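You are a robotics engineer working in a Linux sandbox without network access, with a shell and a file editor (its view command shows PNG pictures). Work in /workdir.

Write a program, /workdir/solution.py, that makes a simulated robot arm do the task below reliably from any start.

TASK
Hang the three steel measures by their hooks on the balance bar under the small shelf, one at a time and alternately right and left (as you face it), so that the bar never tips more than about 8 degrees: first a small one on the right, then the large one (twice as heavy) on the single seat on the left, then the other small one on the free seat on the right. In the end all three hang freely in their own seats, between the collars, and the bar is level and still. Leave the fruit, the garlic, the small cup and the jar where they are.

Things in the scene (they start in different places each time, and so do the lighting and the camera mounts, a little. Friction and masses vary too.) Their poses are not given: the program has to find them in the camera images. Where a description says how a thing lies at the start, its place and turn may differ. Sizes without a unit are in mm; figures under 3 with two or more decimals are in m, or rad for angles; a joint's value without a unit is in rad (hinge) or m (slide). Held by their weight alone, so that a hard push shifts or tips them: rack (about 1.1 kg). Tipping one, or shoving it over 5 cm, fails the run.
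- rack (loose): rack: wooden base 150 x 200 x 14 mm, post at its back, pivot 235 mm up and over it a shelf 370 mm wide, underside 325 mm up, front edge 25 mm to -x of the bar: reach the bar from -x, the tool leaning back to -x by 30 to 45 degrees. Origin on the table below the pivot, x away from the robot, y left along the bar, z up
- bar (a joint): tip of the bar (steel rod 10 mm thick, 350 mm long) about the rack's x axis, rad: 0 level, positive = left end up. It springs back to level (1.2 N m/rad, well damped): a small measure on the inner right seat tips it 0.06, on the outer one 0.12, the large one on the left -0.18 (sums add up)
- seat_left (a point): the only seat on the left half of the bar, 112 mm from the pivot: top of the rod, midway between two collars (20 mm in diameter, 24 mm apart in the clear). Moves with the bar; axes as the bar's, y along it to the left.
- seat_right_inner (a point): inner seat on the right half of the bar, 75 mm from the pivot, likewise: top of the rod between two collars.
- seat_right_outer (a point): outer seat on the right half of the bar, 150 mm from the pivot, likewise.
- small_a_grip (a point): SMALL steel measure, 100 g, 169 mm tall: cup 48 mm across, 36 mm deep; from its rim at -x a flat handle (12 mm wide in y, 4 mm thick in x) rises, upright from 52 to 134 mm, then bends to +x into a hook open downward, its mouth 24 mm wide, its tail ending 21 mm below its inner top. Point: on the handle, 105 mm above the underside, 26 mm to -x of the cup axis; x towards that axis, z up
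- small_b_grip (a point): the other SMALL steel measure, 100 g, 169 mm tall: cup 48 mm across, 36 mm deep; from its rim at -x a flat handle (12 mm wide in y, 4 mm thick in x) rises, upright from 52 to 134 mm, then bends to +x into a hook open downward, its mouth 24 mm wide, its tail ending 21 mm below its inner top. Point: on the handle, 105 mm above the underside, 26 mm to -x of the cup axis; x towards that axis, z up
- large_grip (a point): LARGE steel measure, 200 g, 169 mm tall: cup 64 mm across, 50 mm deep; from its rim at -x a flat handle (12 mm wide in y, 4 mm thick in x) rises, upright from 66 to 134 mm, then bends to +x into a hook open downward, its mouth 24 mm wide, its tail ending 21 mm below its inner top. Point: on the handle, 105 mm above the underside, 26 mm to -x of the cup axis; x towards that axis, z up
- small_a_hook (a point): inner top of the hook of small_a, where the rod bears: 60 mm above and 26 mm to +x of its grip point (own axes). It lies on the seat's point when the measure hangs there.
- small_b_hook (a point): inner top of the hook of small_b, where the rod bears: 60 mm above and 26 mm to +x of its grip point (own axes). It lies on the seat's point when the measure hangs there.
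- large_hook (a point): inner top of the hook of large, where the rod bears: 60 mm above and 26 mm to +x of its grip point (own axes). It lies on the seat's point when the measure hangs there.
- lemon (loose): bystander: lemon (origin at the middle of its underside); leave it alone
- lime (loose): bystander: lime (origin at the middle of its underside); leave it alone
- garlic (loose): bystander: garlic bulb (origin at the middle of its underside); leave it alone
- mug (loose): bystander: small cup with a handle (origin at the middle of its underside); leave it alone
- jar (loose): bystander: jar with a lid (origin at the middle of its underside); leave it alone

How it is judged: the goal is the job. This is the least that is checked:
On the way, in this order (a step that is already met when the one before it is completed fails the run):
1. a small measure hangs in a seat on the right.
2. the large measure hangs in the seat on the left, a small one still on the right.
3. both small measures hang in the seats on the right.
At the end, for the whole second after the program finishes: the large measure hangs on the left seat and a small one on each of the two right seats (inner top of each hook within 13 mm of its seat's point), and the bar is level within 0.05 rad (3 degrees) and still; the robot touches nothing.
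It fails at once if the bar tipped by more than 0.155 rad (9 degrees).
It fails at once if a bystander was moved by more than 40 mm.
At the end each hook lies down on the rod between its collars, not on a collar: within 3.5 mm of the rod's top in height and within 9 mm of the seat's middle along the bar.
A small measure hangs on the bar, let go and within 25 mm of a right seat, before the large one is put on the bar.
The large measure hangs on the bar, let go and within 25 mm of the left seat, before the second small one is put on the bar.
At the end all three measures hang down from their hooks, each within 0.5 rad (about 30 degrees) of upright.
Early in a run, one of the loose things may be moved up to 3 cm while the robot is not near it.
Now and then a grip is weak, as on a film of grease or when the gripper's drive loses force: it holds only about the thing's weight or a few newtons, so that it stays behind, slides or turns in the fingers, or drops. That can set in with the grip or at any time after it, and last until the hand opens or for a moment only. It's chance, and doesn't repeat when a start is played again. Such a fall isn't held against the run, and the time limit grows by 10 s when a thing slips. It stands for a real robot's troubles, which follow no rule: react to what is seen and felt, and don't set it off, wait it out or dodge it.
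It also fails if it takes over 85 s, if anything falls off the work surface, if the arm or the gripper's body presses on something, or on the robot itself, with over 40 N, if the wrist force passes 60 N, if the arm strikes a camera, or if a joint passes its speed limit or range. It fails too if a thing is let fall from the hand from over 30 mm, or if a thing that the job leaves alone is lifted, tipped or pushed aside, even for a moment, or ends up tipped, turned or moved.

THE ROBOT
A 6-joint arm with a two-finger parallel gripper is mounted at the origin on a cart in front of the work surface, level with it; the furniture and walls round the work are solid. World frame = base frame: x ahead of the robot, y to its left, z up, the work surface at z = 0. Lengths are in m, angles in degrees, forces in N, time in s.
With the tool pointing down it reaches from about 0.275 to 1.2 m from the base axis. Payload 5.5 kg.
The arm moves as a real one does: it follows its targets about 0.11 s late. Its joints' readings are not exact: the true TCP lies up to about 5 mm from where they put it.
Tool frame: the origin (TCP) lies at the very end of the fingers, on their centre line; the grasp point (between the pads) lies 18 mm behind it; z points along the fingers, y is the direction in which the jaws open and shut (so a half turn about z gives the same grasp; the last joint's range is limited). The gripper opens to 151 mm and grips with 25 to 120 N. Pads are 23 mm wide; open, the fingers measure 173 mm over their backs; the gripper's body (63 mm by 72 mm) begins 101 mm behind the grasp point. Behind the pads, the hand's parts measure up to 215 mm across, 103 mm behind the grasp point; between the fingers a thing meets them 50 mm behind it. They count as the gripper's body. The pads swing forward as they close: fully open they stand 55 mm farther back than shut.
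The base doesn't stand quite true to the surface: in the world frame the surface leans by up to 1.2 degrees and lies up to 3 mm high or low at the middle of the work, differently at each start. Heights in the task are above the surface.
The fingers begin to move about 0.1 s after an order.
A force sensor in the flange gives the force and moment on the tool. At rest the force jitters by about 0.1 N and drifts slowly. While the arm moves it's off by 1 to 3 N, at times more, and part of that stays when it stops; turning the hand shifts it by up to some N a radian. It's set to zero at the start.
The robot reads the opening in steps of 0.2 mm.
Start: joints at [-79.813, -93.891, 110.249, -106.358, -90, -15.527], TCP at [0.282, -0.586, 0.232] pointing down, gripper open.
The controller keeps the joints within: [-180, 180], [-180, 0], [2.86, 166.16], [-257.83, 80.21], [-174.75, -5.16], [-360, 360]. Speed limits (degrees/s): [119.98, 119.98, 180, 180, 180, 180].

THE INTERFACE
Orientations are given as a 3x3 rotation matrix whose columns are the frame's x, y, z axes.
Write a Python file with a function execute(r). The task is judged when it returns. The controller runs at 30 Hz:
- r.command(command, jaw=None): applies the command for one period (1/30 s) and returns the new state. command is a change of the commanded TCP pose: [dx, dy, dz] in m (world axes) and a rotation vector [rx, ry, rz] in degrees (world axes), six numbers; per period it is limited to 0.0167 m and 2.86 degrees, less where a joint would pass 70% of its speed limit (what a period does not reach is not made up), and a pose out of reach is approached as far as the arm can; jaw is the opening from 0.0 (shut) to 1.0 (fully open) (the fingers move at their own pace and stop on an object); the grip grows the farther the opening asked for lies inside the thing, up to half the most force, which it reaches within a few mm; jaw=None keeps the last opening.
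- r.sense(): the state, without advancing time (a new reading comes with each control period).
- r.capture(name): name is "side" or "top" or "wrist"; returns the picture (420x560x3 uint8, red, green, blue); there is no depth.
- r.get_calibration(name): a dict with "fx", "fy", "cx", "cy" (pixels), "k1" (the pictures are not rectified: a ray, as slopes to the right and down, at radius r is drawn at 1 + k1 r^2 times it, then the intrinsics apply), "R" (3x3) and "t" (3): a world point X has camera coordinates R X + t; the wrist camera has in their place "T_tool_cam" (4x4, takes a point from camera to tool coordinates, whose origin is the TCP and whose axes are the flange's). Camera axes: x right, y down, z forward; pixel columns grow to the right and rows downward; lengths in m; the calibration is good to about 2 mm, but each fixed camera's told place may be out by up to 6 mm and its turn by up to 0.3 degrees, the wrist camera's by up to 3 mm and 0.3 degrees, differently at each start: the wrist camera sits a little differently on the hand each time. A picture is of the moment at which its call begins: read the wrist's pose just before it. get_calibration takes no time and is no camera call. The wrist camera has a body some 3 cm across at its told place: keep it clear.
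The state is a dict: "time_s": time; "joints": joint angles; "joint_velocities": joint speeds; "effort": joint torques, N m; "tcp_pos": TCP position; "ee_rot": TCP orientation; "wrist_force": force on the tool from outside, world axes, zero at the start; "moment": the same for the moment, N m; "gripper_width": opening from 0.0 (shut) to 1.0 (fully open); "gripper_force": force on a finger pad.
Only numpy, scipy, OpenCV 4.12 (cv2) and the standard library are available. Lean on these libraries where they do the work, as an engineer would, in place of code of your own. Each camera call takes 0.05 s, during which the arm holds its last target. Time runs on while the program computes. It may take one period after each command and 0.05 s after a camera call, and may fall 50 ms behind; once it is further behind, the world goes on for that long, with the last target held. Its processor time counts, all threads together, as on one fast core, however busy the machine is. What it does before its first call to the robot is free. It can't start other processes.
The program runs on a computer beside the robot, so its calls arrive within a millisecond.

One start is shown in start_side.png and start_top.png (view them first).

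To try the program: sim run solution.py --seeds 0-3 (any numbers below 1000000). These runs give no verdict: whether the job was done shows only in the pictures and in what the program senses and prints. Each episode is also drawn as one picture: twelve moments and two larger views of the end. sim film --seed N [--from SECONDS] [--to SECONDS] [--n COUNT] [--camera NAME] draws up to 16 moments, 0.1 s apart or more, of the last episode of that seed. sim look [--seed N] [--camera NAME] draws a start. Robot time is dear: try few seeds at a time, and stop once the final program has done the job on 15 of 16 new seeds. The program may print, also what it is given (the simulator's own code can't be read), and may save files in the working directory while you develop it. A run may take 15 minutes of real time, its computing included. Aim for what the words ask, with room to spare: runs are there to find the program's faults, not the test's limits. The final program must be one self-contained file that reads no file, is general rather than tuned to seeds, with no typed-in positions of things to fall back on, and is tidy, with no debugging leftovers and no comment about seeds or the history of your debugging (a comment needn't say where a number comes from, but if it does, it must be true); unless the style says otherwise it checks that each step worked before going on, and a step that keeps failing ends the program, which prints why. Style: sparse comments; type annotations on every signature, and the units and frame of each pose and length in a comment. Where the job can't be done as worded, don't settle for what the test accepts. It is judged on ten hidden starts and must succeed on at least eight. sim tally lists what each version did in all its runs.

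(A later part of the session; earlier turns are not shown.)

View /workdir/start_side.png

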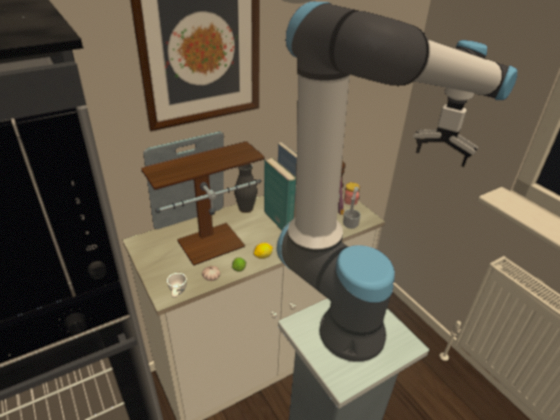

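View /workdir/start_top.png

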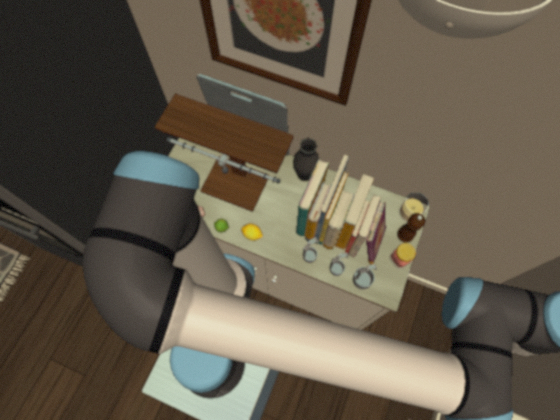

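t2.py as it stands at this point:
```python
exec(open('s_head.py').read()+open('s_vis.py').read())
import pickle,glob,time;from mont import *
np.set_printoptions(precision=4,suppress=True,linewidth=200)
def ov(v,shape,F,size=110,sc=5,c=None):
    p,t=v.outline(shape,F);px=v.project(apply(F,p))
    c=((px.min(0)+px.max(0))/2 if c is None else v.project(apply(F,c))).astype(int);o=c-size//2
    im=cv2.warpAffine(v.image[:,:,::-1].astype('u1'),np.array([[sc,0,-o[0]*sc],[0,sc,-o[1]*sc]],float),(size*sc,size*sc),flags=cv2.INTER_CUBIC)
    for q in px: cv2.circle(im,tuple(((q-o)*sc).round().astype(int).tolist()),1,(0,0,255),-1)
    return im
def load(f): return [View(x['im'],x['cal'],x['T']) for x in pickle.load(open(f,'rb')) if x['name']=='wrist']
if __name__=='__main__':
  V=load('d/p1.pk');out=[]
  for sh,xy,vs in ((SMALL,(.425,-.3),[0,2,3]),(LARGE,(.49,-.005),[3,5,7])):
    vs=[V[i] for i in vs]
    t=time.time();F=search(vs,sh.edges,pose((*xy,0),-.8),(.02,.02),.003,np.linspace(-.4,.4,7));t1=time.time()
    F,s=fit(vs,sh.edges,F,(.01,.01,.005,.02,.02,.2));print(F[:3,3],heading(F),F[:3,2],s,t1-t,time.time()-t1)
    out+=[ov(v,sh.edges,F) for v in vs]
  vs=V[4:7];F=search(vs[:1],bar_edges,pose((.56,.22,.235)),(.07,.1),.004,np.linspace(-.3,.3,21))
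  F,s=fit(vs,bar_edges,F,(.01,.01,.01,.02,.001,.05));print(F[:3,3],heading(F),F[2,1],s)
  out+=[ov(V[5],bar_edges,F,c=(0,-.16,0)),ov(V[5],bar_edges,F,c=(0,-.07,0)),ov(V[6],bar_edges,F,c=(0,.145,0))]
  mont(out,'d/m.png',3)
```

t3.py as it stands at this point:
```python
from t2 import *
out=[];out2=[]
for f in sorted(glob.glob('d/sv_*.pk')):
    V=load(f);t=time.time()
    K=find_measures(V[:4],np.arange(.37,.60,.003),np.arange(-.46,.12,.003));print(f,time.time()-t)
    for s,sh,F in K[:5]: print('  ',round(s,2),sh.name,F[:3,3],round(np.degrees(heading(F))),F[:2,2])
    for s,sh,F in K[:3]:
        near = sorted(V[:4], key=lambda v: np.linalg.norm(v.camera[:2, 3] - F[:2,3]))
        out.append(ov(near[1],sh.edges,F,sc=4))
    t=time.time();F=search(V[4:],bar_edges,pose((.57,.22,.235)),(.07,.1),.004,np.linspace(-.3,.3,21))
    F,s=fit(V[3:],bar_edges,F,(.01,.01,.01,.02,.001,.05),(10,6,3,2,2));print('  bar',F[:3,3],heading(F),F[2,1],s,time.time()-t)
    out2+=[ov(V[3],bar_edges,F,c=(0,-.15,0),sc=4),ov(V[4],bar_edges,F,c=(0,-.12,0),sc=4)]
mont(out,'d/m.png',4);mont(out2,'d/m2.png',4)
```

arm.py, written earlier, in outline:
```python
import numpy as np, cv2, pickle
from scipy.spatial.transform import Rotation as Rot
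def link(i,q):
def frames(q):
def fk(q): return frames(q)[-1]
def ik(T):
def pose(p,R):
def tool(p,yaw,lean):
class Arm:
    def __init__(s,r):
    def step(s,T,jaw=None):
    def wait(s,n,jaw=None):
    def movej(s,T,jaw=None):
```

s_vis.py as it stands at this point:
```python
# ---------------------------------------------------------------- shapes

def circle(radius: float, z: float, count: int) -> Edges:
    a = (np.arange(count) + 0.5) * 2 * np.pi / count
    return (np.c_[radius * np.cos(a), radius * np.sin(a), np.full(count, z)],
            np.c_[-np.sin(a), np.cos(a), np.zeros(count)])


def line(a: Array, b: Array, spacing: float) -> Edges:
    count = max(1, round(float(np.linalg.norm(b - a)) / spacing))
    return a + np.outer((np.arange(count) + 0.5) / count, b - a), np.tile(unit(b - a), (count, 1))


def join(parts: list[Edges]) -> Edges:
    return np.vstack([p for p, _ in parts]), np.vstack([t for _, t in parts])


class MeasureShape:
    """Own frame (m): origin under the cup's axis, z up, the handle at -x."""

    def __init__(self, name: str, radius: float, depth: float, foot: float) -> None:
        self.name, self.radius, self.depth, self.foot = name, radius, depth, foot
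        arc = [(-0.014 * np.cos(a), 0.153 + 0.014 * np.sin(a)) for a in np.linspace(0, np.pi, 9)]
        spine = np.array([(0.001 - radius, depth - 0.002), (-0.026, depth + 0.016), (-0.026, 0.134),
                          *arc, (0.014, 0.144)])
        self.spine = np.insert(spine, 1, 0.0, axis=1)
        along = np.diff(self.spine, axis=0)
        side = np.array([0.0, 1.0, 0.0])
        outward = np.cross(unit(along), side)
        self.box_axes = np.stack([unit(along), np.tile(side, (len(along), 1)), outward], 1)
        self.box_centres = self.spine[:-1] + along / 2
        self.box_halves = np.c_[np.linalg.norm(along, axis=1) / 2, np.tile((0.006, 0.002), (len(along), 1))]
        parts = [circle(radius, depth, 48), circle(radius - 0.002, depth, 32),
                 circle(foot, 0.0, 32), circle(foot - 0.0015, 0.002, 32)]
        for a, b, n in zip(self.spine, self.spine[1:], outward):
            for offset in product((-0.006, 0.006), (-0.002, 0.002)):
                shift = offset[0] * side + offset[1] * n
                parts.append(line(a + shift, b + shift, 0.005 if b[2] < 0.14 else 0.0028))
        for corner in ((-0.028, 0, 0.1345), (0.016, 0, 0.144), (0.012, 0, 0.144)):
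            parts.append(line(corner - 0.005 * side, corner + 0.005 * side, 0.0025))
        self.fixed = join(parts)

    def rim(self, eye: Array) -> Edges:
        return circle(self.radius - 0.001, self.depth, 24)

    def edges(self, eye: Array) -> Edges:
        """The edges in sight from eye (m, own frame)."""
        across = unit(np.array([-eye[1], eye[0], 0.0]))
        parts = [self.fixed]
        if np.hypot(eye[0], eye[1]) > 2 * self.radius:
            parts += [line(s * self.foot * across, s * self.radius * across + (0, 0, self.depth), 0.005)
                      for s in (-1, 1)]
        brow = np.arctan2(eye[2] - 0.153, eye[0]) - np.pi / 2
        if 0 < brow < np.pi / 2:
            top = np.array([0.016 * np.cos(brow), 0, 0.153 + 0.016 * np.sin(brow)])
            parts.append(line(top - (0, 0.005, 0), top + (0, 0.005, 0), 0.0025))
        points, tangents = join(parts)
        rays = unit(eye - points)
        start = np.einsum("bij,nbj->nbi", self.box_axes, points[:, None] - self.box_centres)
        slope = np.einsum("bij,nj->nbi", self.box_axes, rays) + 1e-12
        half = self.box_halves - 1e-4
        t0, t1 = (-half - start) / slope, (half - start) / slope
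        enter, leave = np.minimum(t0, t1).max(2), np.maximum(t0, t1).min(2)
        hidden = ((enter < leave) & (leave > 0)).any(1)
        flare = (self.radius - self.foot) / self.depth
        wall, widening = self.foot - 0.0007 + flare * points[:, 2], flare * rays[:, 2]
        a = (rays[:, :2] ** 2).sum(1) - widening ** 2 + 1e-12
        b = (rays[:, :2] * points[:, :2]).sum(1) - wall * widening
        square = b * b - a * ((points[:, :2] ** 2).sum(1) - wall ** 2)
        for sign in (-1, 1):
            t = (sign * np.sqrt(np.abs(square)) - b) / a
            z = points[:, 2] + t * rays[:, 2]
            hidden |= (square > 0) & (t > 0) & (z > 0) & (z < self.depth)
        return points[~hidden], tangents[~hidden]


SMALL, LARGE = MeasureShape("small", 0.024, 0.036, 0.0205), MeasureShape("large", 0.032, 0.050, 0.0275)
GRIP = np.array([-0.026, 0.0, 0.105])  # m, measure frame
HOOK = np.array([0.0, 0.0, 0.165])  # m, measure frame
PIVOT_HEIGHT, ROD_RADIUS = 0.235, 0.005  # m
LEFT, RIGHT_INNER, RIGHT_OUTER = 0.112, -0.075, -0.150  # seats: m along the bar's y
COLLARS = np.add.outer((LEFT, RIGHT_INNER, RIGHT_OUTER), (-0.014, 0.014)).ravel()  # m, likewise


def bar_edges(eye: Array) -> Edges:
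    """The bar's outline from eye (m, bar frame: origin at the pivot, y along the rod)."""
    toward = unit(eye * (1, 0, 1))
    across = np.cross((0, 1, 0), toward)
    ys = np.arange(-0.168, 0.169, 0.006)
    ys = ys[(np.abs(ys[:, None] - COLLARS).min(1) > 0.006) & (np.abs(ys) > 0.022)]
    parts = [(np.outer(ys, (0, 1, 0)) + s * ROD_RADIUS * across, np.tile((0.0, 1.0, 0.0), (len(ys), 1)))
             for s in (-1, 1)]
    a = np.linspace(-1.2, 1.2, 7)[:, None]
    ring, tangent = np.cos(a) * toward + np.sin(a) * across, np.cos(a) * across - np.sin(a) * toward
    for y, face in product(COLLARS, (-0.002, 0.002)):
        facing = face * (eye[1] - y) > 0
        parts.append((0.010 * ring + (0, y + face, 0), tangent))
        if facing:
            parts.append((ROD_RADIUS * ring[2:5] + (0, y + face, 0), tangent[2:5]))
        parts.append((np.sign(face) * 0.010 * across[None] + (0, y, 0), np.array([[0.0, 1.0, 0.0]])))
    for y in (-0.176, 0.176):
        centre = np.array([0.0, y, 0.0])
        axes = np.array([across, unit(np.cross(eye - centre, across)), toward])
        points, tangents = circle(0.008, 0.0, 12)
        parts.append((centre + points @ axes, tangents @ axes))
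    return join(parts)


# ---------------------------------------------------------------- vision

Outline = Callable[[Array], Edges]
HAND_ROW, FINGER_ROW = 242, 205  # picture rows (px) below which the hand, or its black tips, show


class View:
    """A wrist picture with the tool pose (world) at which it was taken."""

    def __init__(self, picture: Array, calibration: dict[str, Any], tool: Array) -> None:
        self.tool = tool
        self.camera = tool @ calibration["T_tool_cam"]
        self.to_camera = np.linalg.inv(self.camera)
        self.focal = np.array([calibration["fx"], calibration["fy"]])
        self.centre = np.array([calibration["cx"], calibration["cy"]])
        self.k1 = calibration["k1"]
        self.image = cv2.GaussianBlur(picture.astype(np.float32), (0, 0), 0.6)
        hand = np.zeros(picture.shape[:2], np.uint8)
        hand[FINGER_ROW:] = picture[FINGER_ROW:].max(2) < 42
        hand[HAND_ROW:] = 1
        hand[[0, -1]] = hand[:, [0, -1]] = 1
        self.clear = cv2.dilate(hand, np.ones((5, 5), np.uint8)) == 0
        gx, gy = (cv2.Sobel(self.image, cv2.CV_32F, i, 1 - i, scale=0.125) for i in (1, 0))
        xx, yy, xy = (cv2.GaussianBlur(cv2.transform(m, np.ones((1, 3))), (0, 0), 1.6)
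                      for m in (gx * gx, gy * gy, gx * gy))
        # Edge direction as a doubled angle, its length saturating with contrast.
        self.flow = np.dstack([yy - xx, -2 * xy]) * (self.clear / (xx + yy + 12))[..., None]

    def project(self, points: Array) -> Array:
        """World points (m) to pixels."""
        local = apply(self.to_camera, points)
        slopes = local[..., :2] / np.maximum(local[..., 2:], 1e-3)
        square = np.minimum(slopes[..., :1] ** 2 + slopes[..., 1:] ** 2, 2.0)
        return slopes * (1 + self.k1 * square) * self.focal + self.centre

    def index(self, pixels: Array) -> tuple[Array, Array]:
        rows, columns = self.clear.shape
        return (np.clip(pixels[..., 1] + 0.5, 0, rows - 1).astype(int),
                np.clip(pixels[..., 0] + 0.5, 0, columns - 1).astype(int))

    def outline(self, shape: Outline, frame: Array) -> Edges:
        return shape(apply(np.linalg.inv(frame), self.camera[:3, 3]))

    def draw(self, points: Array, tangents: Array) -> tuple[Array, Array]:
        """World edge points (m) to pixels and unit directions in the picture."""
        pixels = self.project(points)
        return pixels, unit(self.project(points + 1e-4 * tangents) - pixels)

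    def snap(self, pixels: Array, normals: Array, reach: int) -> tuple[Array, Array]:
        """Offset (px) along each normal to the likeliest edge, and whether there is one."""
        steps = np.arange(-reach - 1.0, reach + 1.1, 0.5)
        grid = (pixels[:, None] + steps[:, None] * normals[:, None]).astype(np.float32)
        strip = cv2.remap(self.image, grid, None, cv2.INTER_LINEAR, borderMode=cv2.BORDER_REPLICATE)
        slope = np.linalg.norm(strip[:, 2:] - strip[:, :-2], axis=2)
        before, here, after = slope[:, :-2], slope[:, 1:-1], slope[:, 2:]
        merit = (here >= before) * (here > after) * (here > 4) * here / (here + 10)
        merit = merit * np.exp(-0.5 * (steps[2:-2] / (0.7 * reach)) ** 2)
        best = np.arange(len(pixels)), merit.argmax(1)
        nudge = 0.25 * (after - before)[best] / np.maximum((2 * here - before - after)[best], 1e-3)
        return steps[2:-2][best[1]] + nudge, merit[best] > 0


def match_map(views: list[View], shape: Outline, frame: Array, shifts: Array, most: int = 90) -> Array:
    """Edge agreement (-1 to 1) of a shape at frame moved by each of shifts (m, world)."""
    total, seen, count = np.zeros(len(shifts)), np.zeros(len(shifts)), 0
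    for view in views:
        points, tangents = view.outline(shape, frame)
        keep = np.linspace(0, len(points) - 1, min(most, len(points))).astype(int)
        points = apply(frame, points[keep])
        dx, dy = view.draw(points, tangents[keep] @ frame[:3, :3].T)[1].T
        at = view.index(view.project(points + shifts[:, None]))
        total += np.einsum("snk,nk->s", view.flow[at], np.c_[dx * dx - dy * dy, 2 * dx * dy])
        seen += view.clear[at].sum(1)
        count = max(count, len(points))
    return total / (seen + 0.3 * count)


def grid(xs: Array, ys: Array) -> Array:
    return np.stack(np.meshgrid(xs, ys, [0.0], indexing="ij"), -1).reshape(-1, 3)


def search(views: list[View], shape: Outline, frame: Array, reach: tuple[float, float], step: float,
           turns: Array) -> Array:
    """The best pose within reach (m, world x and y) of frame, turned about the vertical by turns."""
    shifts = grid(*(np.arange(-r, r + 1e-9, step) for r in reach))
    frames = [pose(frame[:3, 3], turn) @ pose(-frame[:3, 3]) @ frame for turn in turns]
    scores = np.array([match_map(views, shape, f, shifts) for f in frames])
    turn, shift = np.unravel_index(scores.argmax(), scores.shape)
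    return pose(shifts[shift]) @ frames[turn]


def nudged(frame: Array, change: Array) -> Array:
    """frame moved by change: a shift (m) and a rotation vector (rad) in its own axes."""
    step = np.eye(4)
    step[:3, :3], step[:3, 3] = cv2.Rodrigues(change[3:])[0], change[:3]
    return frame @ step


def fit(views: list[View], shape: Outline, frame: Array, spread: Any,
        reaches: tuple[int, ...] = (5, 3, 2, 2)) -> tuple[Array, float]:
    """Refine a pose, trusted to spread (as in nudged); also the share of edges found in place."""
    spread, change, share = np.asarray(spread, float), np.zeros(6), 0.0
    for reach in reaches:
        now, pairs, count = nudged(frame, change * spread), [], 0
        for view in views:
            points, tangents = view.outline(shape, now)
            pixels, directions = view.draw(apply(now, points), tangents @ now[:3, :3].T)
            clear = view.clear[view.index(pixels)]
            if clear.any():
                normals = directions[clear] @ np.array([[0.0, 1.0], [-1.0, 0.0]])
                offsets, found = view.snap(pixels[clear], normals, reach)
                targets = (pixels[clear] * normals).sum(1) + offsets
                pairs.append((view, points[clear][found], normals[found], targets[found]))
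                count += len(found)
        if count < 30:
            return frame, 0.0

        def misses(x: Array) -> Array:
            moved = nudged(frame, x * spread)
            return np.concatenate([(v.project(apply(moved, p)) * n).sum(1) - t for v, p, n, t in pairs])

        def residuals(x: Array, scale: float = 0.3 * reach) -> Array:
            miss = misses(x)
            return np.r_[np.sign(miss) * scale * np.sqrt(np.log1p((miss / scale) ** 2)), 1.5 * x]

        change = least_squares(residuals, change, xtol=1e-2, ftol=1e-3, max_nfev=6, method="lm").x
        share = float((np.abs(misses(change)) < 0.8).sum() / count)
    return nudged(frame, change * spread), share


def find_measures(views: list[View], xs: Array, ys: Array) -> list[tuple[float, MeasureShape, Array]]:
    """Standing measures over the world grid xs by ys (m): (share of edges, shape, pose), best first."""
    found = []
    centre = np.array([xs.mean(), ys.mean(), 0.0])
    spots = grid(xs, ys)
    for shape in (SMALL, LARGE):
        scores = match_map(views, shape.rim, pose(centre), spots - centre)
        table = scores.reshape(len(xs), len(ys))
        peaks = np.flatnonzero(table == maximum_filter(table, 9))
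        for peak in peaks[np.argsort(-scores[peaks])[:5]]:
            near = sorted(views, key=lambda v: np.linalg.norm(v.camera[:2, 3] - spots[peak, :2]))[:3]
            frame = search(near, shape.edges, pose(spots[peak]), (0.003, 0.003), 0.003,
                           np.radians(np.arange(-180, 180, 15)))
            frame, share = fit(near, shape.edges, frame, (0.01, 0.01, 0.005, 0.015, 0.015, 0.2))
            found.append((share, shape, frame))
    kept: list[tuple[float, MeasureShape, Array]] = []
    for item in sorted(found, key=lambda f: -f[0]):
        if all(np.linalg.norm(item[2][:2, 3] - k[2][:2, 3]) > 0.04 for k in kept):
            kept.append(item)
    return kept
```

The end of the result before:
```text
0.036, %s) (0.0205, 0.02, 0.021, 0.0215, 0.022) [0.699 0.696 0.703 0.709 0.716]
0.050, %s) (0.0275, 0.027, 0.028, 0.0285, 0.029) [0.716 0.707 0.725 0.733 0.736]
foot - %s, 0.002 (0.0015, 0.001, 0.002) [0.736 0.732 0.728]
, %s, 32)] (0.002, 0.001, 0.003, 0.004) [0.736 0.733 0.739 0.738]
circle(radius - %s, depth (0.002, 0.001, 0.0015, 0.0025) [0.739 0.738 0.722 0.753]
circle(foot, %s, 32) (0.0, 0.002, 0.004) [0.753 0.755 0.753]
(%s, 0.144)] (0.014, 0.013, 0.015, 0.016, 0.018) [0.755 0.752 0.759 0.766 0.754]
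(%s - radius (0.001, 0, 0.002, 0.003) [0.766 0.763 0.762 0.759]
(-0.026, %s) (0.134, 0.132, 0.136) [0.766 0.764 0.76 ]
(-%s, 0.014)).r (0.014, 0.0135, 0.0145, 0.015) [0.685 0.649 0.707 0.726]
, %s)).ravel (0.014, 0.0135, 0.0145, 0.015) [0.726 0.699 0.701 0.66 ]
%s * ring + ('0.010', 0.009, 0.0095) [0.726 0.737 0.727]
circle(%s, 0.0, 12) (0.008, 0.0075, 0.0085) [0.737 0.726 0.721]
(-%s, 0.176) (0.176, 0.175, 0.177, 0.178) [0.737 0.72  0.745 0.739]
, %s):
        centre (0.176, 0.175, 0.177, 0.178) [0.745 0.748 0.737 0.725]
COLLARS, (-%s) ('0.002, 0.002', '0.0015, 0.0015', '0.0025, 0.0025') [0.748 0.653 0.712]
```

```bash
cd /workdir; python3 - <<'E'
s=open('s_vis.py').read()
for a,b in [('0.036, 0.0205)','0.036, 0.022)'),('0.050, 0.0275)','0.050, 0.0295)'),('foot - 0.0015, 0.002','foot - 0.0015, 0.003'),('circle(radius - 0.002, depth','circle(radius - 0.0025, depth'),('(0.014, 0.144)]','(0.016, 0.144)]'),('(0.016, 0, 0.144), (0.012, 0, 0.144)','(0.018, 0, 0.144), (0.014, 0, 0.144)'),('(-0.014, 0.014)','(-0.0145, 0.0145)'),('0.010 * ring','0.009 * ring'),('(-0.176, 0.176)','(-0.1765, 0.1765)')]:
    assert a in s,a; s=s.replace(a,b)
s=s[:s.index('def search(')]+'''def search(views: list[View], shape: Outline, frames: list[Array], shifts: Array) -> Array:
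    """The best matching pose among frames, each moved by any of shifts (m, world)."""
    scores = np.array([match_map(views, shape, frame, shifts) for frame in frames])
    which, shift = np.unravel_index(scores.argmax(), scores.shape)
    return pose(shifts[shift]) @ frames[which]


def turned(frame: Array, turns: Any) -> list[Array]:
    """frame turned by each of turns (rad) about the vertical through its origin."""
    return [pose(frame[:3, 3], turn) @ pose(-frame[:3, 3]) @ frame for turn in turns]


def square(reach: float, step: float) -> Array:
    """Level shifts (m, world) of up to reach each way."""
    steps = np.arange(-reach, reach + 1e-9, step)
    return grid(steps, steps)


'''+s[s.index('def nudged('):s.index('def find_measures')]
s=s.replace('''def nudged(frame: Array, change: Array) -> Array:
    """frame moved by change: a shift (m) and a rotation vector (rad) in its own axes."""
    step = np.eye(4)
    step[:3, :3], step[:3, 3] = cv2.Rodrigues(change[3:])[0], change[:3]
''','''def nudged(frame: Array, change: Array, pivot: Any) -> Array:
    """frame moved by change: a shift (m) and a rotation vector (rad) about pivot (m), all in its own axes."""
    step = np.eye(4)
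    step[:3, :3] = cv2.Rodrigues(change[3:])[0]
    step[:3, 3] = change[:3] + pivot - step[:3, :3] @ pivot
''').replace("spread: Any,\n","spread: Any, pivot: Any = (0, 0, 0),\n").replace("* spread)","* spread, pivot)")
s=s.replace("square = np.minimum(slopes","radial = np.minimum(slopes").replace("self.k1 * square","self.k1 * radial")
s=s.replace("square = b * b","root = b * b").replace("np.abs(square)","np.abs(root)").replace("(square > 0)","(root > 0)")
s+='''@dataclass(eq=False)
class Measure:
    shape: MeasureShape
    frame: Array  # world pose
    share: float = 0.0  # of its edges found when last seen
    seat: float | None = None  # m along the bar's y, once it hangs


STANDING = (0.01, 0.01, 0.003, 0.012, 0.012, 0.2)  # spread of a standing measure's pose (m, rad)
SURE = 0.55  # share of edges that makes a sighting


def is_steel(view: View, shape: MeasureShape, frame: Array) -> bool:
    floor = apply(frame, circle(shape.foot / 2, shape.depth / 2, 8)[0])
    colours = view.image[view.index(view.project(floor))]
    return bool(np.median(np.ptp(colours, axis=1) / (colours.max(1) + 1)) < 0.25)


def find_standing(view: View) -> list[Measure]:
    """The measures that stand on the counter about below the camera."""
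    xs = np.arange(COUNTER[0] + 0.01, COUNTER[1] - 0.12, 0.003)
    ys = np.arange(-0.13, 0.13, 0.003) + view.camera[1, 3]
    spots, found = grid(xs, ys), []
    centre = spots.mean(0)
    for shape in (SMALL, LARGE):
        scores = match_map([view], shape.rim, pose(centre), spots - centre)
        table = scores.reshape(len(xs), len(ys))
        peaks = np.flatnonzero((table == maximum_filter(table, 9)) & (table > 0.3))
        peaks = [p for p in peaks[np.argsort(-scores[peaks])] if is_steel(view, shape, pose(spots[p]))]
        for peak in peaks[:4]:
            frames = turned(pose(spots[peak]), np.radians(np.arange(-180, 180, 12)))
            frame = search([view], shape.edges, frames, square(0.002, 0.002))
            found.append(Measure(shape, *fit([view], shape.edges, frame, STANDING)))
    return [m for m in found if m.share > SURE]


def distinct(found: list[Measure]) -> list[Measure]:
    """One sighting per place, the best first."""
    kept: list[Measure] = []
    for m in sorted(found, key=lambda f: -f.share):
        if all(np.linalg.norm(m.frame[:2, 3] - k.frame[:2, 3]) > 0.045 for k in kept):
            kept.append(m)
    return kept


'''
s=s.replace("HAND_ROW, FINGER_ROW","COUNTER = (0.36, 0.745, -0.46, 0.46)  # m, world: front, back, right and left edge\nHAND_ROW, FINGER_ROW",1)
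open('s_vis.py','w').write(s)
E
cat > t3.py <<'E'
from t2 import *
for f in sorted(glob.glob('d/sv_*.pk')):
    V=load(f);t=time.time();print(f)
    for i,v in enumerate(V[:4]):
        for m in find_standing(v): print('  ',i,round(m.share,2),m.shape.name,m.frame[:3,3],round(np.degrees(heading(m.frame))),m.frame[:2,2])
    print(time.time()-t)
E
sed -i 's/^SURE = 0.55/SURE = 0.45/' s_vis.py; python3 t3.py
```

```text
d/sv_199155.pk
   0 0.68 small [ 0.4177 -0.3474 -0.001 ] -46 [ 0.0006 -0.0023]
   1 0.86 small [ 0.415  -0.2421 -0.0006] -58 [-0.0028  0.0018]
   1 0.65 small [ 0.4147 -0.3436 -0.0006] -46 [0.0033 0.0063]
   1 0.55 large [ 0.4138 -0.349  -0.0018] -48 [0.0207 0.0188]
   2 0.56 small [ 0.4168 -0.1425  0.0016] -44 [-0.019  -0.0177]
   2 0.48 small [ 0.5075 -0.2324  0.0017] 4 [0.0053 0.0042]
   2 0.73 large [ 0.4141 -0.145  -0.0005] -45 [-0.0038 -0.0021]
0.5916674137115479
d/sv_200770.pk
   0 0.69 large [ 0.4152 -0.3692 -0.0009] -47 [-0.0026  0.0048]
   1 0.81 small [ 0.4119 -0.259  -0.001 ] -60 [-0.0058  0.0021]
   1 0.47 small [ 0.4184 -0.3581  0.0003] -11 [ 0.006  -0.0004]
   1 0.79 large [ 0.4148 -0.3647 -0.0004] -47 [ 0.0003 -0.008 ]
   2 0.75 small [ 0.5351  0.0095 -0.001 ] -26 [0.0015 0.0018]
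   2 0.61 small [ 0.4123 -0.2578 -0.0015] -62 [-0.0032  0.0042]
   2 0.5 small [ 0.5008 -0.2335 -0.    ] 1 [0.0052 0.0145]
   2 0.54 large [ 0.5369  0.0123 -0.0008] -25 [-0.0097 -0.0148]
   3 0.65 small [ 0.5347  0.0115 -0.0012] 157 [-0.0072  0.0004]
0.7923104763031006
d/sv_202455.pk
   0 0.75 large [ 0.4179 -0.3579 -0.0002] -39 [0.0118 0.0082]
   1 0.5 small [ 0.424  -0.353   0.0003] -19 [ 0.001  -0.0103]
   1 0.83 large [ 0.4188 -0.3578  0.0014] -39 [0.009  0.0015]
   2 0.63 small [ 0.4206 -0.2386 -0.0016] -27 [0.0007 0.0091]
   2 0.79 small [ 0.4147 -0.1274  0.0003] -46 [0.0029 0.0062]
   2 0.56 large [ 0.4205 -0.24    0.0001] -24 [0.0103 0.0145]
0.730797529220581
d/sv_202889.pk
   0 0.79 small [ 0.4092 -0.3842 -0.0005] -37 [-0.0013 -0.0003]
   1 0.45 small [ 0.4307 -0.1993  0.0006] 152 [0.0116 0.004 ]
   1 0.78 small [ 0.41   -0.3815  0.    ] -36 [-0.0031 -0.0094]
   1 0.57 large [ 0.408  -0.3853 -0.0008] -37 [0.0065 0.013 ]
   2 0.49 small [ 0.4571 -0.0167 -0.0009] -22 [-0.015  -0.0187]
   2 0.49 small [ 0.436  -0.1897  0.0007] -15 [-0.0136 -0.0136]
   2 0.46 small [ 0.5064 -0.2317 -0.0001] 4 [-0.0081  0.0081]
   2 0.57 large [ 0.4323 -0.1937  0.0001] -28 [-0.0177 -0.0019]
   2 0.5 large [ 0.4529 -0.0111 -0.0015] -4 [ 0.0024 -0.0238]
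   3 0.65 small [ 0.4593 -0.0147  0.0004] -9 [-0.004  -0.0098]
   3 0.53 large [ 0.4606 -0.0195 -0.001 ] -10 [-0.01    0.0142]
0.8168895244598389
d/sv_217616.pk
   0 0.74 small [ 0.3996 -0.3769 -0.0013] -59 [-0.0127  0.0034]
   1 0.56 small [ 0.4221 -0.2697  0.001 ] -40 [-0.004   0.0105]
   1 0.54 small [ 0.4008 -0.3745 -0.0021] -38 [0.009 0.018]
   1 0.76 large [ 0.4216 -0.2661 -0.0016] -39 [-0.0083 -0.0041]
   2 0.79 small [ 0.412  -0.1413 -0.0012] -28 [-0.01   -0.0032]
   2 0.47 small [ 0.5033 -0.2298 -0.0001] 2 [-0.0068  0.0083]
0.7787044048309326
d/sv_234956.pk
   0 0.46 large [ 0.4079 -0.3366 -0.0006] 172 [ 0.0014 -0.0235]
   1 0.49 small [ 0.407  -0.2117 -0.0016] -16 [ 0.0194 -0.0224]
   1 0.52 small [ 0.4113 -0.33    0.0019] -19 [-0.0155 -0.0291]
   1 0.73 large [ 0.4077 -0.3353 -0.0002] 162 [0.0054 0.0022]
   2 0.85 small [ 0.3902 -0.2219 -0.    ] -27 [ 0.0113 -0.0037]
   2 0.48 small [ 0.484  -0.0361 -0.0012] -40 [-0.0097 -0.0217]
   2 0.51 large [ 0.4869 -0.0315 -0.0022] -5 [-0.0058 -0.0102]
   2 0.61 large [ 0.391  -0.2232  0.0002] -28 [0.0054 0.0052]
   3 0.45 large [ 0.4882 -0.0377 -0.0014] -8 [-0.0005  0.0055]
0.8092436790466309
```

```bash
cd /workdir; python3 - <<'E'
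s=open('s_vis.py').read()
a=s.index('def find_standing');b=s.index('def distinct')
s=s[:a]+'''def find_standing(views: list[View]) -> list[Measure]:
    """The measures that stand on the counter about below the views."""
    xs = np.arange(COUNTER[0] + 0.01, COUNTER[1] - 0.12, 0.003)
    ys = np.arange(-0.17, 0.17, 0.003) + np.mean([v.camera[1, 3] for v in views])
    spots, found = grid(xs, ys), []
    centre = spots.mean(0)
    for shape in (SMALL, LARGE):
        scores = match_map(views, shape.rim, pose(centre), spots - centre)
        table = scores.reshape(len(xs), len(ys))
        peaks = np.flatnonzero((table == maximum_filter(table, 11)) & (table > 0.35))
        peaks = [p for p in peaks[np.argsort(-scores[peaks])] if is_steel(views[0], shape, pose(spots[p]))]
        for peak in peaks[:3]:
            frames = turned(pose(spots[peak]), np.radians(np.arange(-180, 180, 15)))
            frame = search(views, shape.edges, frames, square(0.002, 0.002))
            found.append(Measure(shape, *fit(views, shape.edges, frame, STANDING)))
    return [m for m in found if m.share > SURE]


'''+s[b:]
open('s_vis.py','w').write(s)
s=open('t3.py').read().replace('enumerate(V[:4])','enumerate(zip(V,V[1:]))').replace('find_standing(v)','find_standing(list(v))');open('t3.py','w').write(s)
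E
sed -i 's/^SURE = 0.45/SURE = 0.38/' s_vis.py; python3 t3.py
cat > s_arm.py <<'E'
# ---------------------------------------------------------------- arm

# A stance is (x, y, z, yaw, lean): the TCP (m, world), the tool's heading and its lean back (rad).
D1, A2, A3, D4, D5, D6 = 0.1807, 0.6127, 0.57155, 0.17415, 0.11985, 0.39905  # m, D6 out to the TCP
JOINT_PACE = np.radians([62, 62, 95, 95, 95, 95])  # rad/s
PERIOD = 1 / 30  # s
PAD = 0.018  # m from the TCP back to the grasp point
STROKE = 0.151  # m


def tool_axes(stances: Array) -> Array:
    cy, sy, cl, sl = (f(stances[..., i]) for i in (3, 4) for f in (np.cos, np.sin))
    columns = [(cy * cl, sy * cl, sl), (sy, -cy, 0 * cy), (cy * sl, sy * sl, -cl)]
    return np.stack([np.stack(c, -1) for c in columns], -1)


def tool_pose(stance: Array) -> Array:
    out = np.eye(4)
    out[:3, :3], out[:3, 3] = tool_axes(stance), stance[:3]
    return out


def shifted(stance: Array, shift: Any) -> Array:
    """stance moved by shift (m, world)."""
    return stance + np.r_[shift, 0, 0]


def backed(stance: Array, distance: float) -> Array:
    """stance drawn back along the fingers by distance (m)."""
    return shifted(stance, -distance * tool_axes(stance)[:, 2])


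def solve_arm(stances: Array) -> tuple[Array, Array, Array]:
    """Joint angles (rad), elbow centres (m, world) and elbow axes for stances; NaN out of reach."""
    axes = tool_axes(stances)
    wrist = stances[:, :3] - D6 * axes[:, :, 2]
    with np.errstate(invalid="ignore"):
        q1 = np.arctan2(wrist[:, 1], wrist[:, 0]) - np.arcsin(D4 / np.hypot(wrist[:, 0], wrist[:, 1]))
        out = np.c_[np.cos(q1), np.sin(q1), 0 * q1]
        side = np.cross((0, 0, 1), out)
        seen = np.einsum("ni,nij->nj", side, axes)
        link = unit(np.cross(side, -axes[:, :, 2]))
        u = ((wrist - D5 * link) * out).sum(1)
        v = wrist[:, 2] - D5 * link[:, 2] - D1
        q3 = np.arccos((u * u + v * v - A2 ** 2 - A3 ** 2) / (2 * A2 * A3))
    rise = np.arctan2(v, u) + np.arctan2(A3 * np.sin(q3), A2 + A3 * np.cos(q3))
    q4 = rise - q3 - np.pi / 2 - np.arctan2(link[:, 2], (link * out).sum(1))
    joints = np.c_[q1, -rise, q3, q4, -np.arccos(seen[:, 2]), np.arctan2(-seen[:, 0], -seen[:, 1])]
    return joints, A2 * np.cos(rise)[:, None] * out + np.outer(D1 + A2 * np.sin(rise), (0, 0, 1)), side


def timed(way: Any, speed: float, blend: float = 0.1) -> Array:
    """One stance per period along the stances in way, at up to speed (m/s), rounded over blend (s)."""
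    dense = np.vstack([np.linspace(a, b, 8, endpoint=False) for a, b in zip(way, way[1:])] + [way[-1]])
    steps = np.diff(dense, axis=0)
    lasts = np.fmax.reduce([np.linalg.norm(steps[:, :3], axis=1) / speed,
                            np.linalg.norm(steps[:, 3:], axis=1) / 1.1,
                            (np.abs(np.diff(solve_arm(dense)[0], axis=0)) / JOINT_PACE).max(1)])
    clock = np.r_[0, np.cumsum(lasts + 1e-9)]
    margin = int(np.ceil(2 * blend / PERIOD))
    ticks = np.arange(-margin, np.ceil(clock[-1] / PERIOD) + margin + 1) * PERIOD
    path = np.stack([np.interp(ticks, clock, column) for column in dense.T], 1)
    return gaussian_filter1d(path, blend / PERIOD, axis=0, mode="nearest", radius=margin)[1:]


Box = tuple[Array, Array]  # world pose of the centre, and half sizes (m)


def box(frame: Array, low: Any, high: Any) -> Box:
    """The box between corners low and high (m, in frame)."""
    return frame @ pose(np.add(low, high) / 2), np.subtract(high, low) / 2


# The room's fixed furniture (m, world): oven, back wall, books, and the corner with the pepper mill.
OVEN = box(pose(), (0.11, 0.52, -1), (1, 1.2, 2))
FURNITURE = [OVEN, box(pose(), (0.74, -1, -1), (1, 1, 2)),
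             box(pose(), (0.465, -0.335, 0), (0.74, -0.072, 0.245)),
             box(pose(), (0.465, -0.26, 0), (0.74, -0.14, 0.285)),
             box(pose(), (0.56, -0.46, 0), (0.74, -0.37, 0.17))]
# Balls (x, y, z, radius: m, tool frame) that cover the camera and the nearly shut hand.
HAND = np.array([(0.095, -0.016, -0.224, 0.02), (0, 0, -0.145, 0.043), (0, 0, -0.19, 0.048),
                 (0, 0, -0.24, 0.05), (0, 0, -0.31, 0.06), (0, 0, -0.39, 0.075)]
                + [(0, s * y, z, radius) for s in (-1, 1) for y, z, radius in
                   ((0.02, -0.012, 0.012), (0.026, -0.038, 0.016), (0.036, -0.068, 0.02), (0.028, -0.105, 0.023))])


def measure_boxes(m: Measure) -> list[Box]:
    radius = 0.9 * m.shape.radius
    return [box(m.frame, (-radius, -radius, 0), (radius, radius, m.shape.depth)),
            box(m.frame, (-0.028, -0.006, 0), (-0.02, 0.006, 0.14)),
            box(m.frame, (-0.024, -0.006, 0.14), (0.018, 0.006, 0.169))]


def measure_balls(shape: MeasureShape, held: Array) -> Array:
    """Balls (m, tool frame) that cover a measure whose pose in the tool frame is held."""
    centres = np.vstack([circle(shape.radius - 0.012, z, 6)[0] for z in (0.012, shape.depth - 0.01)]
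                        + [[(-0.026, 0, 0.075), (-0.01, 0, 0.156), (0.007, 0, 0.154)]])
    return np.c_[apply(held, centres), np.full(len(centres), 0.013)]


def rack_boxes(rack: Array, tip: float) -> list[Box]:
    """Shelf, post, base, pendulum and bar of a rack whose pivot has the world pose rack."""
    return [box(rack, (-0.025, -0.185, 0.09), (0.11, 0.185, 0.11)),
            box(rack, (0.04, -0.025, -0.235), (0.09, 0.025, 0.09)),
            box(rack, (-0.06, -0.1, -0.235), (0.1, 0.1, -0.221)),
            box(rack, (-0.02, -0.018, -0.075), (0.04, 0.018, 0.015)),
            box(rack @ pose(roll=tip), (-0.01, -0.185, -0.01), (0.01, 0.185, 0.01))]


def gaps(centres: Array, radii: Any, boxes: list[Box]) -> Array:
    """Least distance (m) between the balls of each step (steps x balls x 3, world) and the boxes."""
    least = np.full(len(centres), np.inf)
    for frame, half in boxes:
        beyond = np.abs((centres - frame[:3, 3]) @ frame[:3, :3]) - half
        outside = np.sqrt((np.maximum(beyond, 0) ** 2).sum(2)) + np.minimum(beyond.max(2), 0)
        least = np.minimum(least, (outside - radii).min(1))
    return least


def clearance(path: Array, balls: Array, boxes: list[Box]) -> Array:
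    """Room (m) at each stance of path for balls (tool frame) and for the folded arm."""
    joints, elbow, side = solve_arm(path)
    centres = path[:, None, :3] + balls[:, :3] @ tool_axes(path).transpose(0, 2, 1)
    elbows = elbow[:, None] + np.array([0.04, 0.12, 0.19])[:, None] * side[:, None]
    folding = 0.4 * np.minimum(np.radians(165) - joints[:, 2], joints[:, 1] + np.radians(172))
    room = np.minimum.reduce([gaps(centres, balls[:, 3], boxes), gaps(elbows, 0.095, [OVEN]), folding])
    return np.nan_to_num(room, nan=-0.1)


def crowding(room: Array) -> Array:
    """A cost that grows as room (m) falls below 25 mm."""
    return (np.maximum(0.025 - room, 0) / 0.01) ** 2


class Dropped(Failure):
    """The measure has left the fingers."""


class Arm:
    def __init__(self, robot: Any) -> None:
        self.robot = robot
        self.calibration = robot.get_calibration("wrist")
        self.state = robot.sense()
        self.stance = np.r_[self.state["tcp_pos"], np.arctan2(*self.state["ee_rot"][1::-1, 0]), 0.0]
        self.holding = False

    def opening(self) -> float:
        """Between the pads (m)."""
        return self.state["gripper_width"] * STROKE

    def step(self, stance: Array, opening: float | None = None) -> None:
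        turn = Rotation.from_matrix(tool_axes(stance) @ tool_axes(self.stance).T).as_rotvec(degrees=True)
        self.state = self.robot.command(np.r_[stance[:3] - self.stance[:3], turn],
                                        None if opening is None else opening / STROKE)
        self.stance = stance

    def follow(self, path: Array, opening: float | None = None) -> None:
        before = self.state["wrist_force"]
        for i, stance in enumerate(path):
            self.step(stance, opening)
            if np.linalg.norm(self.state["wrist_force"] - before) > 25:
                for back in path[max(i - 8, 0):i][::-1]:
                    self.step(back)
                raise Failure("the hand ran into something")
            if self.holding and self.opening() < 0.003:
                self.holding = False
                raise Dropped("the measure slipped out of the fingers")

    def move(self, *way: Array, speed: float = 0.3, blend: float = 0.1, opening: float | None = None) -> None:
        self.follow(timed([self.stance, *way], speed, blend), opening)

    def wait(self, seconds: float) -> None:
        self.follow(np.tile(self.stance, (round(seconds / PERIOD), 1)))

    def settle(self) -> None:
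        for _ in range(12):
            if np.abs(self.state["joint_velocities"]).max() < 0.6:
                break
            self.step(self.stance)

    def look(self) -> View:
        self.settle()
        self.state = self.robot.sense()
        tool = np.eye(4)
        tool[:3, :3], tool[:3, 3] = self.state["ee_rot"], self.state["tcp_pos"]
        return View(self.robot.capture("wrist"), self.calibration, tool)

    def jaws(self, opening: float) -> None:
        """Order an opening (m) and wait until the fingers stand."""
        self.holding = False
        history = []
        while len(history) < 9 or (np.ptp(history[-4:]) > 0.0003 and len(history) < 60):
            self.step(self.stance, opening)
            history.append(self.opening())

    def travel(self, goal: Array, balls: Array, boxes: list[Box], opening: float | None = None,
               rise: float = 0.0) -> None:
        """Go to goal by the best of some routes along the counter's front, first up by at least rise (m)."""
        start = self.stance
        floor = min(start[2] + rise, goal[2])
        ways = [[start, shifted(start, (0, 0, rise)), goal]]
        for lane, height, lean, first in product((0.385, 0.43), (floor, max(floor, 0.235), 0.30),
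                                                 (None, 0.3), (0.0, 0.6)):
            near, far = (np.array([min(s[0], lane), s[1], max(height, s[2]), s[3], lean or s[4]])
                         for s in (start, goal))
            for s in (near, far):
                s[3] = min(s[3], -0.5) if lean is None and s[1] < 0.1 else s[3]
            ways.append([start, shifted(start, (0, 0, max(rise, first * (near[2] - start[2])))), near, far, goal])
        paths = [timed(way, 0.33) for way in ways]
        rooms = np.split(clearance(np.vstack([p[::3] for p in paths]), balls, boxes),
                         np.cumsum([len(p[::3]) for p in paths])[:-1])
        best = int(np.argmin([len(room) + crowding(room).sum() for room in rooms]))
        if rooms[best].min() < min(0.0, rooms[best][0], rooms[best][-1]) - 0.004:
            raise Failure("there is no free way for the arm")
        self.follow(paths[best], opening)


E
cat > t5.py <<'E'
exec(open('s_head.py').read()+open('s_vis.py').read()+open('s_arm.py').read())
import arm
np.set_printoptions(precision=3,suppress=True,linewidth=200)
for s in ([.4,-.3,.1,-.5,.5],[.5,.3,.2,.2,.6],[.282,-.586,.232,-1.12,0]):
    s=np.array(s);q,e,sd=solve_arm(s[None]);q2=arm.ik(tool_pose(s));F=arm.frames(q2);print(np.degrees(q),np.degrees(q2),e,F[1][:3,3],sd,F[0][:3,2])
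E
python3 t5.py
```

```text
d/sv_199155.pk
   0 0.75 small [ 0.4149 -0.2418 -0.0024] -58 [-0.0008 -0.0008]
   0 0.72 small [ 0.4175 -0.3461 -0.0043] -46 [-0.001  -0.0019]
   1 0.45 small [ 0.4139 -0.1481 -0.0047] -44 [0.0018 0.0091]
   1 0.78 small [ 0.4144 -0.2415 -0.005 ] -58 [ 0.0036 -0.0029]
   1 0.7 small [ 0.4173 -0.3441 -0.0031] -45 [ 0.0023 -0.0084]
   1 0.75 large [ 0.4138 -0.1455 -0.0046] -44 [ 0.0021 -0.0083]
   2 0.53 small [ 0.415  -0.1387 -0.0013] -44 [-0.004  -0.0445]
   2 0.72 large [ 0.4147 -0.1458 -0.0027] -44 [ 0.0008 -0.0067]
0.7712211608886719
d/sv_200770.pk
   0 0.72 small [ 0.4121 -0.2593 -0.0049] -60 [-0.0052  0.0005]
   0 0.45 small [ 0.416  -0.3705 -0.004 ] -47 [-0.0101  0.0195]
   0 0.76 large [ 0.4147 -0.3665 -0.0056] -47 [-0.0033 -0.003 ]
   1 0.72 small [ 0.4122 -0.2589 -0.0037] -61 [-0.0033 -0.0016]
   1 0.4 small [ 0.4189 -0.3581  0.0001] -20 [ 0.0041 -0.0011]
   1 0.73 large [ 0.415  -0.3652 -0.0018] -46 [-0.0008 -0.0042]
   2 0.76 small [ 0.5354  0.0103 -0.001 ] -26 [-0.0002 -0.0036]
   3 0.67 small [ 0.5374  0.0102 -0.002 ] -26 [-0.0015 -0.0082]
0.797539234161377
d/sv_202455.pk
   0 0.39 small [ 0.4168 -0.2381 -0.0015] -37 [-0.0104 -0.007 ]
   0 0.79 large [ 0.4182 -0.3582  0.0019] -40 [0.0132 0.0044]
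   1 0.68 small [ 0.4203 -0.2376  0.0025] -25 [0.0077 0.0068]
   1 0.52 small [ 0.4214 -0.3522  0.0039] -36 [ 0.0015 -0.0277]
   1 0.65 large [ 0.4189 -0.359   0.004 ] -39 [0.0146 0.0091]
   2 0.64 small [ 0.4156 -0.1287 -0.    ] -46 [0.0093 0.0079]
0.7460932731628418
d/sv_202889.pk
   0 0.74 small [ 0.4093 -0.3829 -0.0035] -37 [-0.0026 -0.0054]
   0 0.39 large [ 0.407  -0.2028 -0.0026] -27 [-0.0017 -0.0105]
   1 0.6 small [ 0.4105 -0.3816 -0.001 ] -36 [-0.0029 -0.009 ]
   1 0.4 small [ 0.4326 -0.1923 -0.0019] -25 [-0.0091 -0.0175]
   1 0.68 large [ 0.4316 -0.1949 -0.0006] -30 [-0.0026 -0.0106]
   2 0.4 small [ 0.4363 -0.1894  0.0002] -14 [-0.0131 -0.0121]
   2 0.65 small [ 0.4579 -0.0162  0.0021] -13 [ 0.0001 -0.0049]
   2 0.58 large [ 0.4332 -0.1949  0.001 ] -30 [-0.0058 -0.0069]
   2 0.46 large [ 0.4587 -0.0152  0.0019] -12 [-0.0047 -0.0103]
   3 0.74 small [ 0.4591 -0.0143  0.0036] -9 [-0.0013 -0.0107]
0.9827539920806885
d/sv_217616.pk
   0 0.52 small [ 0.4214 -0.2725 -0.0029] -41 [-0.0075  0.0361]
   0 0.76 small [ 0.4003 -0.3758 -0.0047] -59 [-0.0167 -0.0034]
   0 0.76 large [ 0.4222 -0.2661 -0.0038] -39 [-0.0148 -0.0008]
   0 0.46 large [ 0.3943 -0.3756 -0.0023] -61 [ 0.0198 -0.0008]
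   1 0.52 small [ 0.4219 -0.2676 -0.0025] -39 [-0.0075  0.0041]
   1 0.76 small [ 0.4119 -0.1416 -0.0029] -29 [-0.0154  0.0003]
   1 0.75 large [ 0.4229 -0.2666 -0.0029] -39 [-0.0138 -0.0025]
   2 0.69 small [ 0.413  -0.1415 -0.0022] -29 [-0.0125 -0.0049]
0.8597128391265869
d/sv_234956.pk
   0 0.51 small [ 0.4072 -0.2112 -0.0002] -22 [ 0.0212 -0.023 ]
   0 0.58 large [ 0.4072 -0.3347 -0.0004] 162 [ 0.009  -0.0057]
   1 0.56 small [ 0.4104 -0.3293  0.0032] -15 [-0.0033 -0.0356]
   1 0.38 small [ 0.3925 -0.2198  0.0024] -68 [0.0092 0.0208]
   1 0.73 large [ 0.408  -0.3352  0.0049] -19 [ 0.0122 -0.0013]
   2 0.54 small [ 0.4856 -0.0363 -0.0002] -12 [-0.0098  0.0028]
   2 0.45 large [ 0.4867 -0.035   0.0033] -9 [-0.002  -0.0016]
   3 0.72 small [ 0.4854 -0.0358  0.0033] -8 [0.0128 0.0001]
1.0987908840179443
[[ -75.851 -125.701  153.864 -138.526  -69.403  -43.465]] [ -75.851 -125.701  153.864 -138.526  -69.403  -43.465] [[-0.087  0.347  0.678]] [-0.087  0.347  0.678] [[ 0.97   0.244 -0.   ]] [0.97  0.244 0.   ]
[[  15.023 -115.797  144.052 -152.581  -92.011    2.942]] [  15.023 -115.797  144.052 -152.581  -92.011    2.942] [[-0.258 -0.069  0.732]] [-0.258 -0.069  0.732] [[-0.259  0.966  0.   ]] [-0.259  0.966  0.   ]
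[[ -79.835  -93.903  110.257 -106.354  -90.     -15.663]] [ -79.835  -93.903  110.257 -106.354  -90.     -15.663] [[-0.007  0.041  0.792]] [-0.007  0.041  0.792] [[ 0.984  0.176 -0.   ]] [0.984 0.176 0.   ]
```

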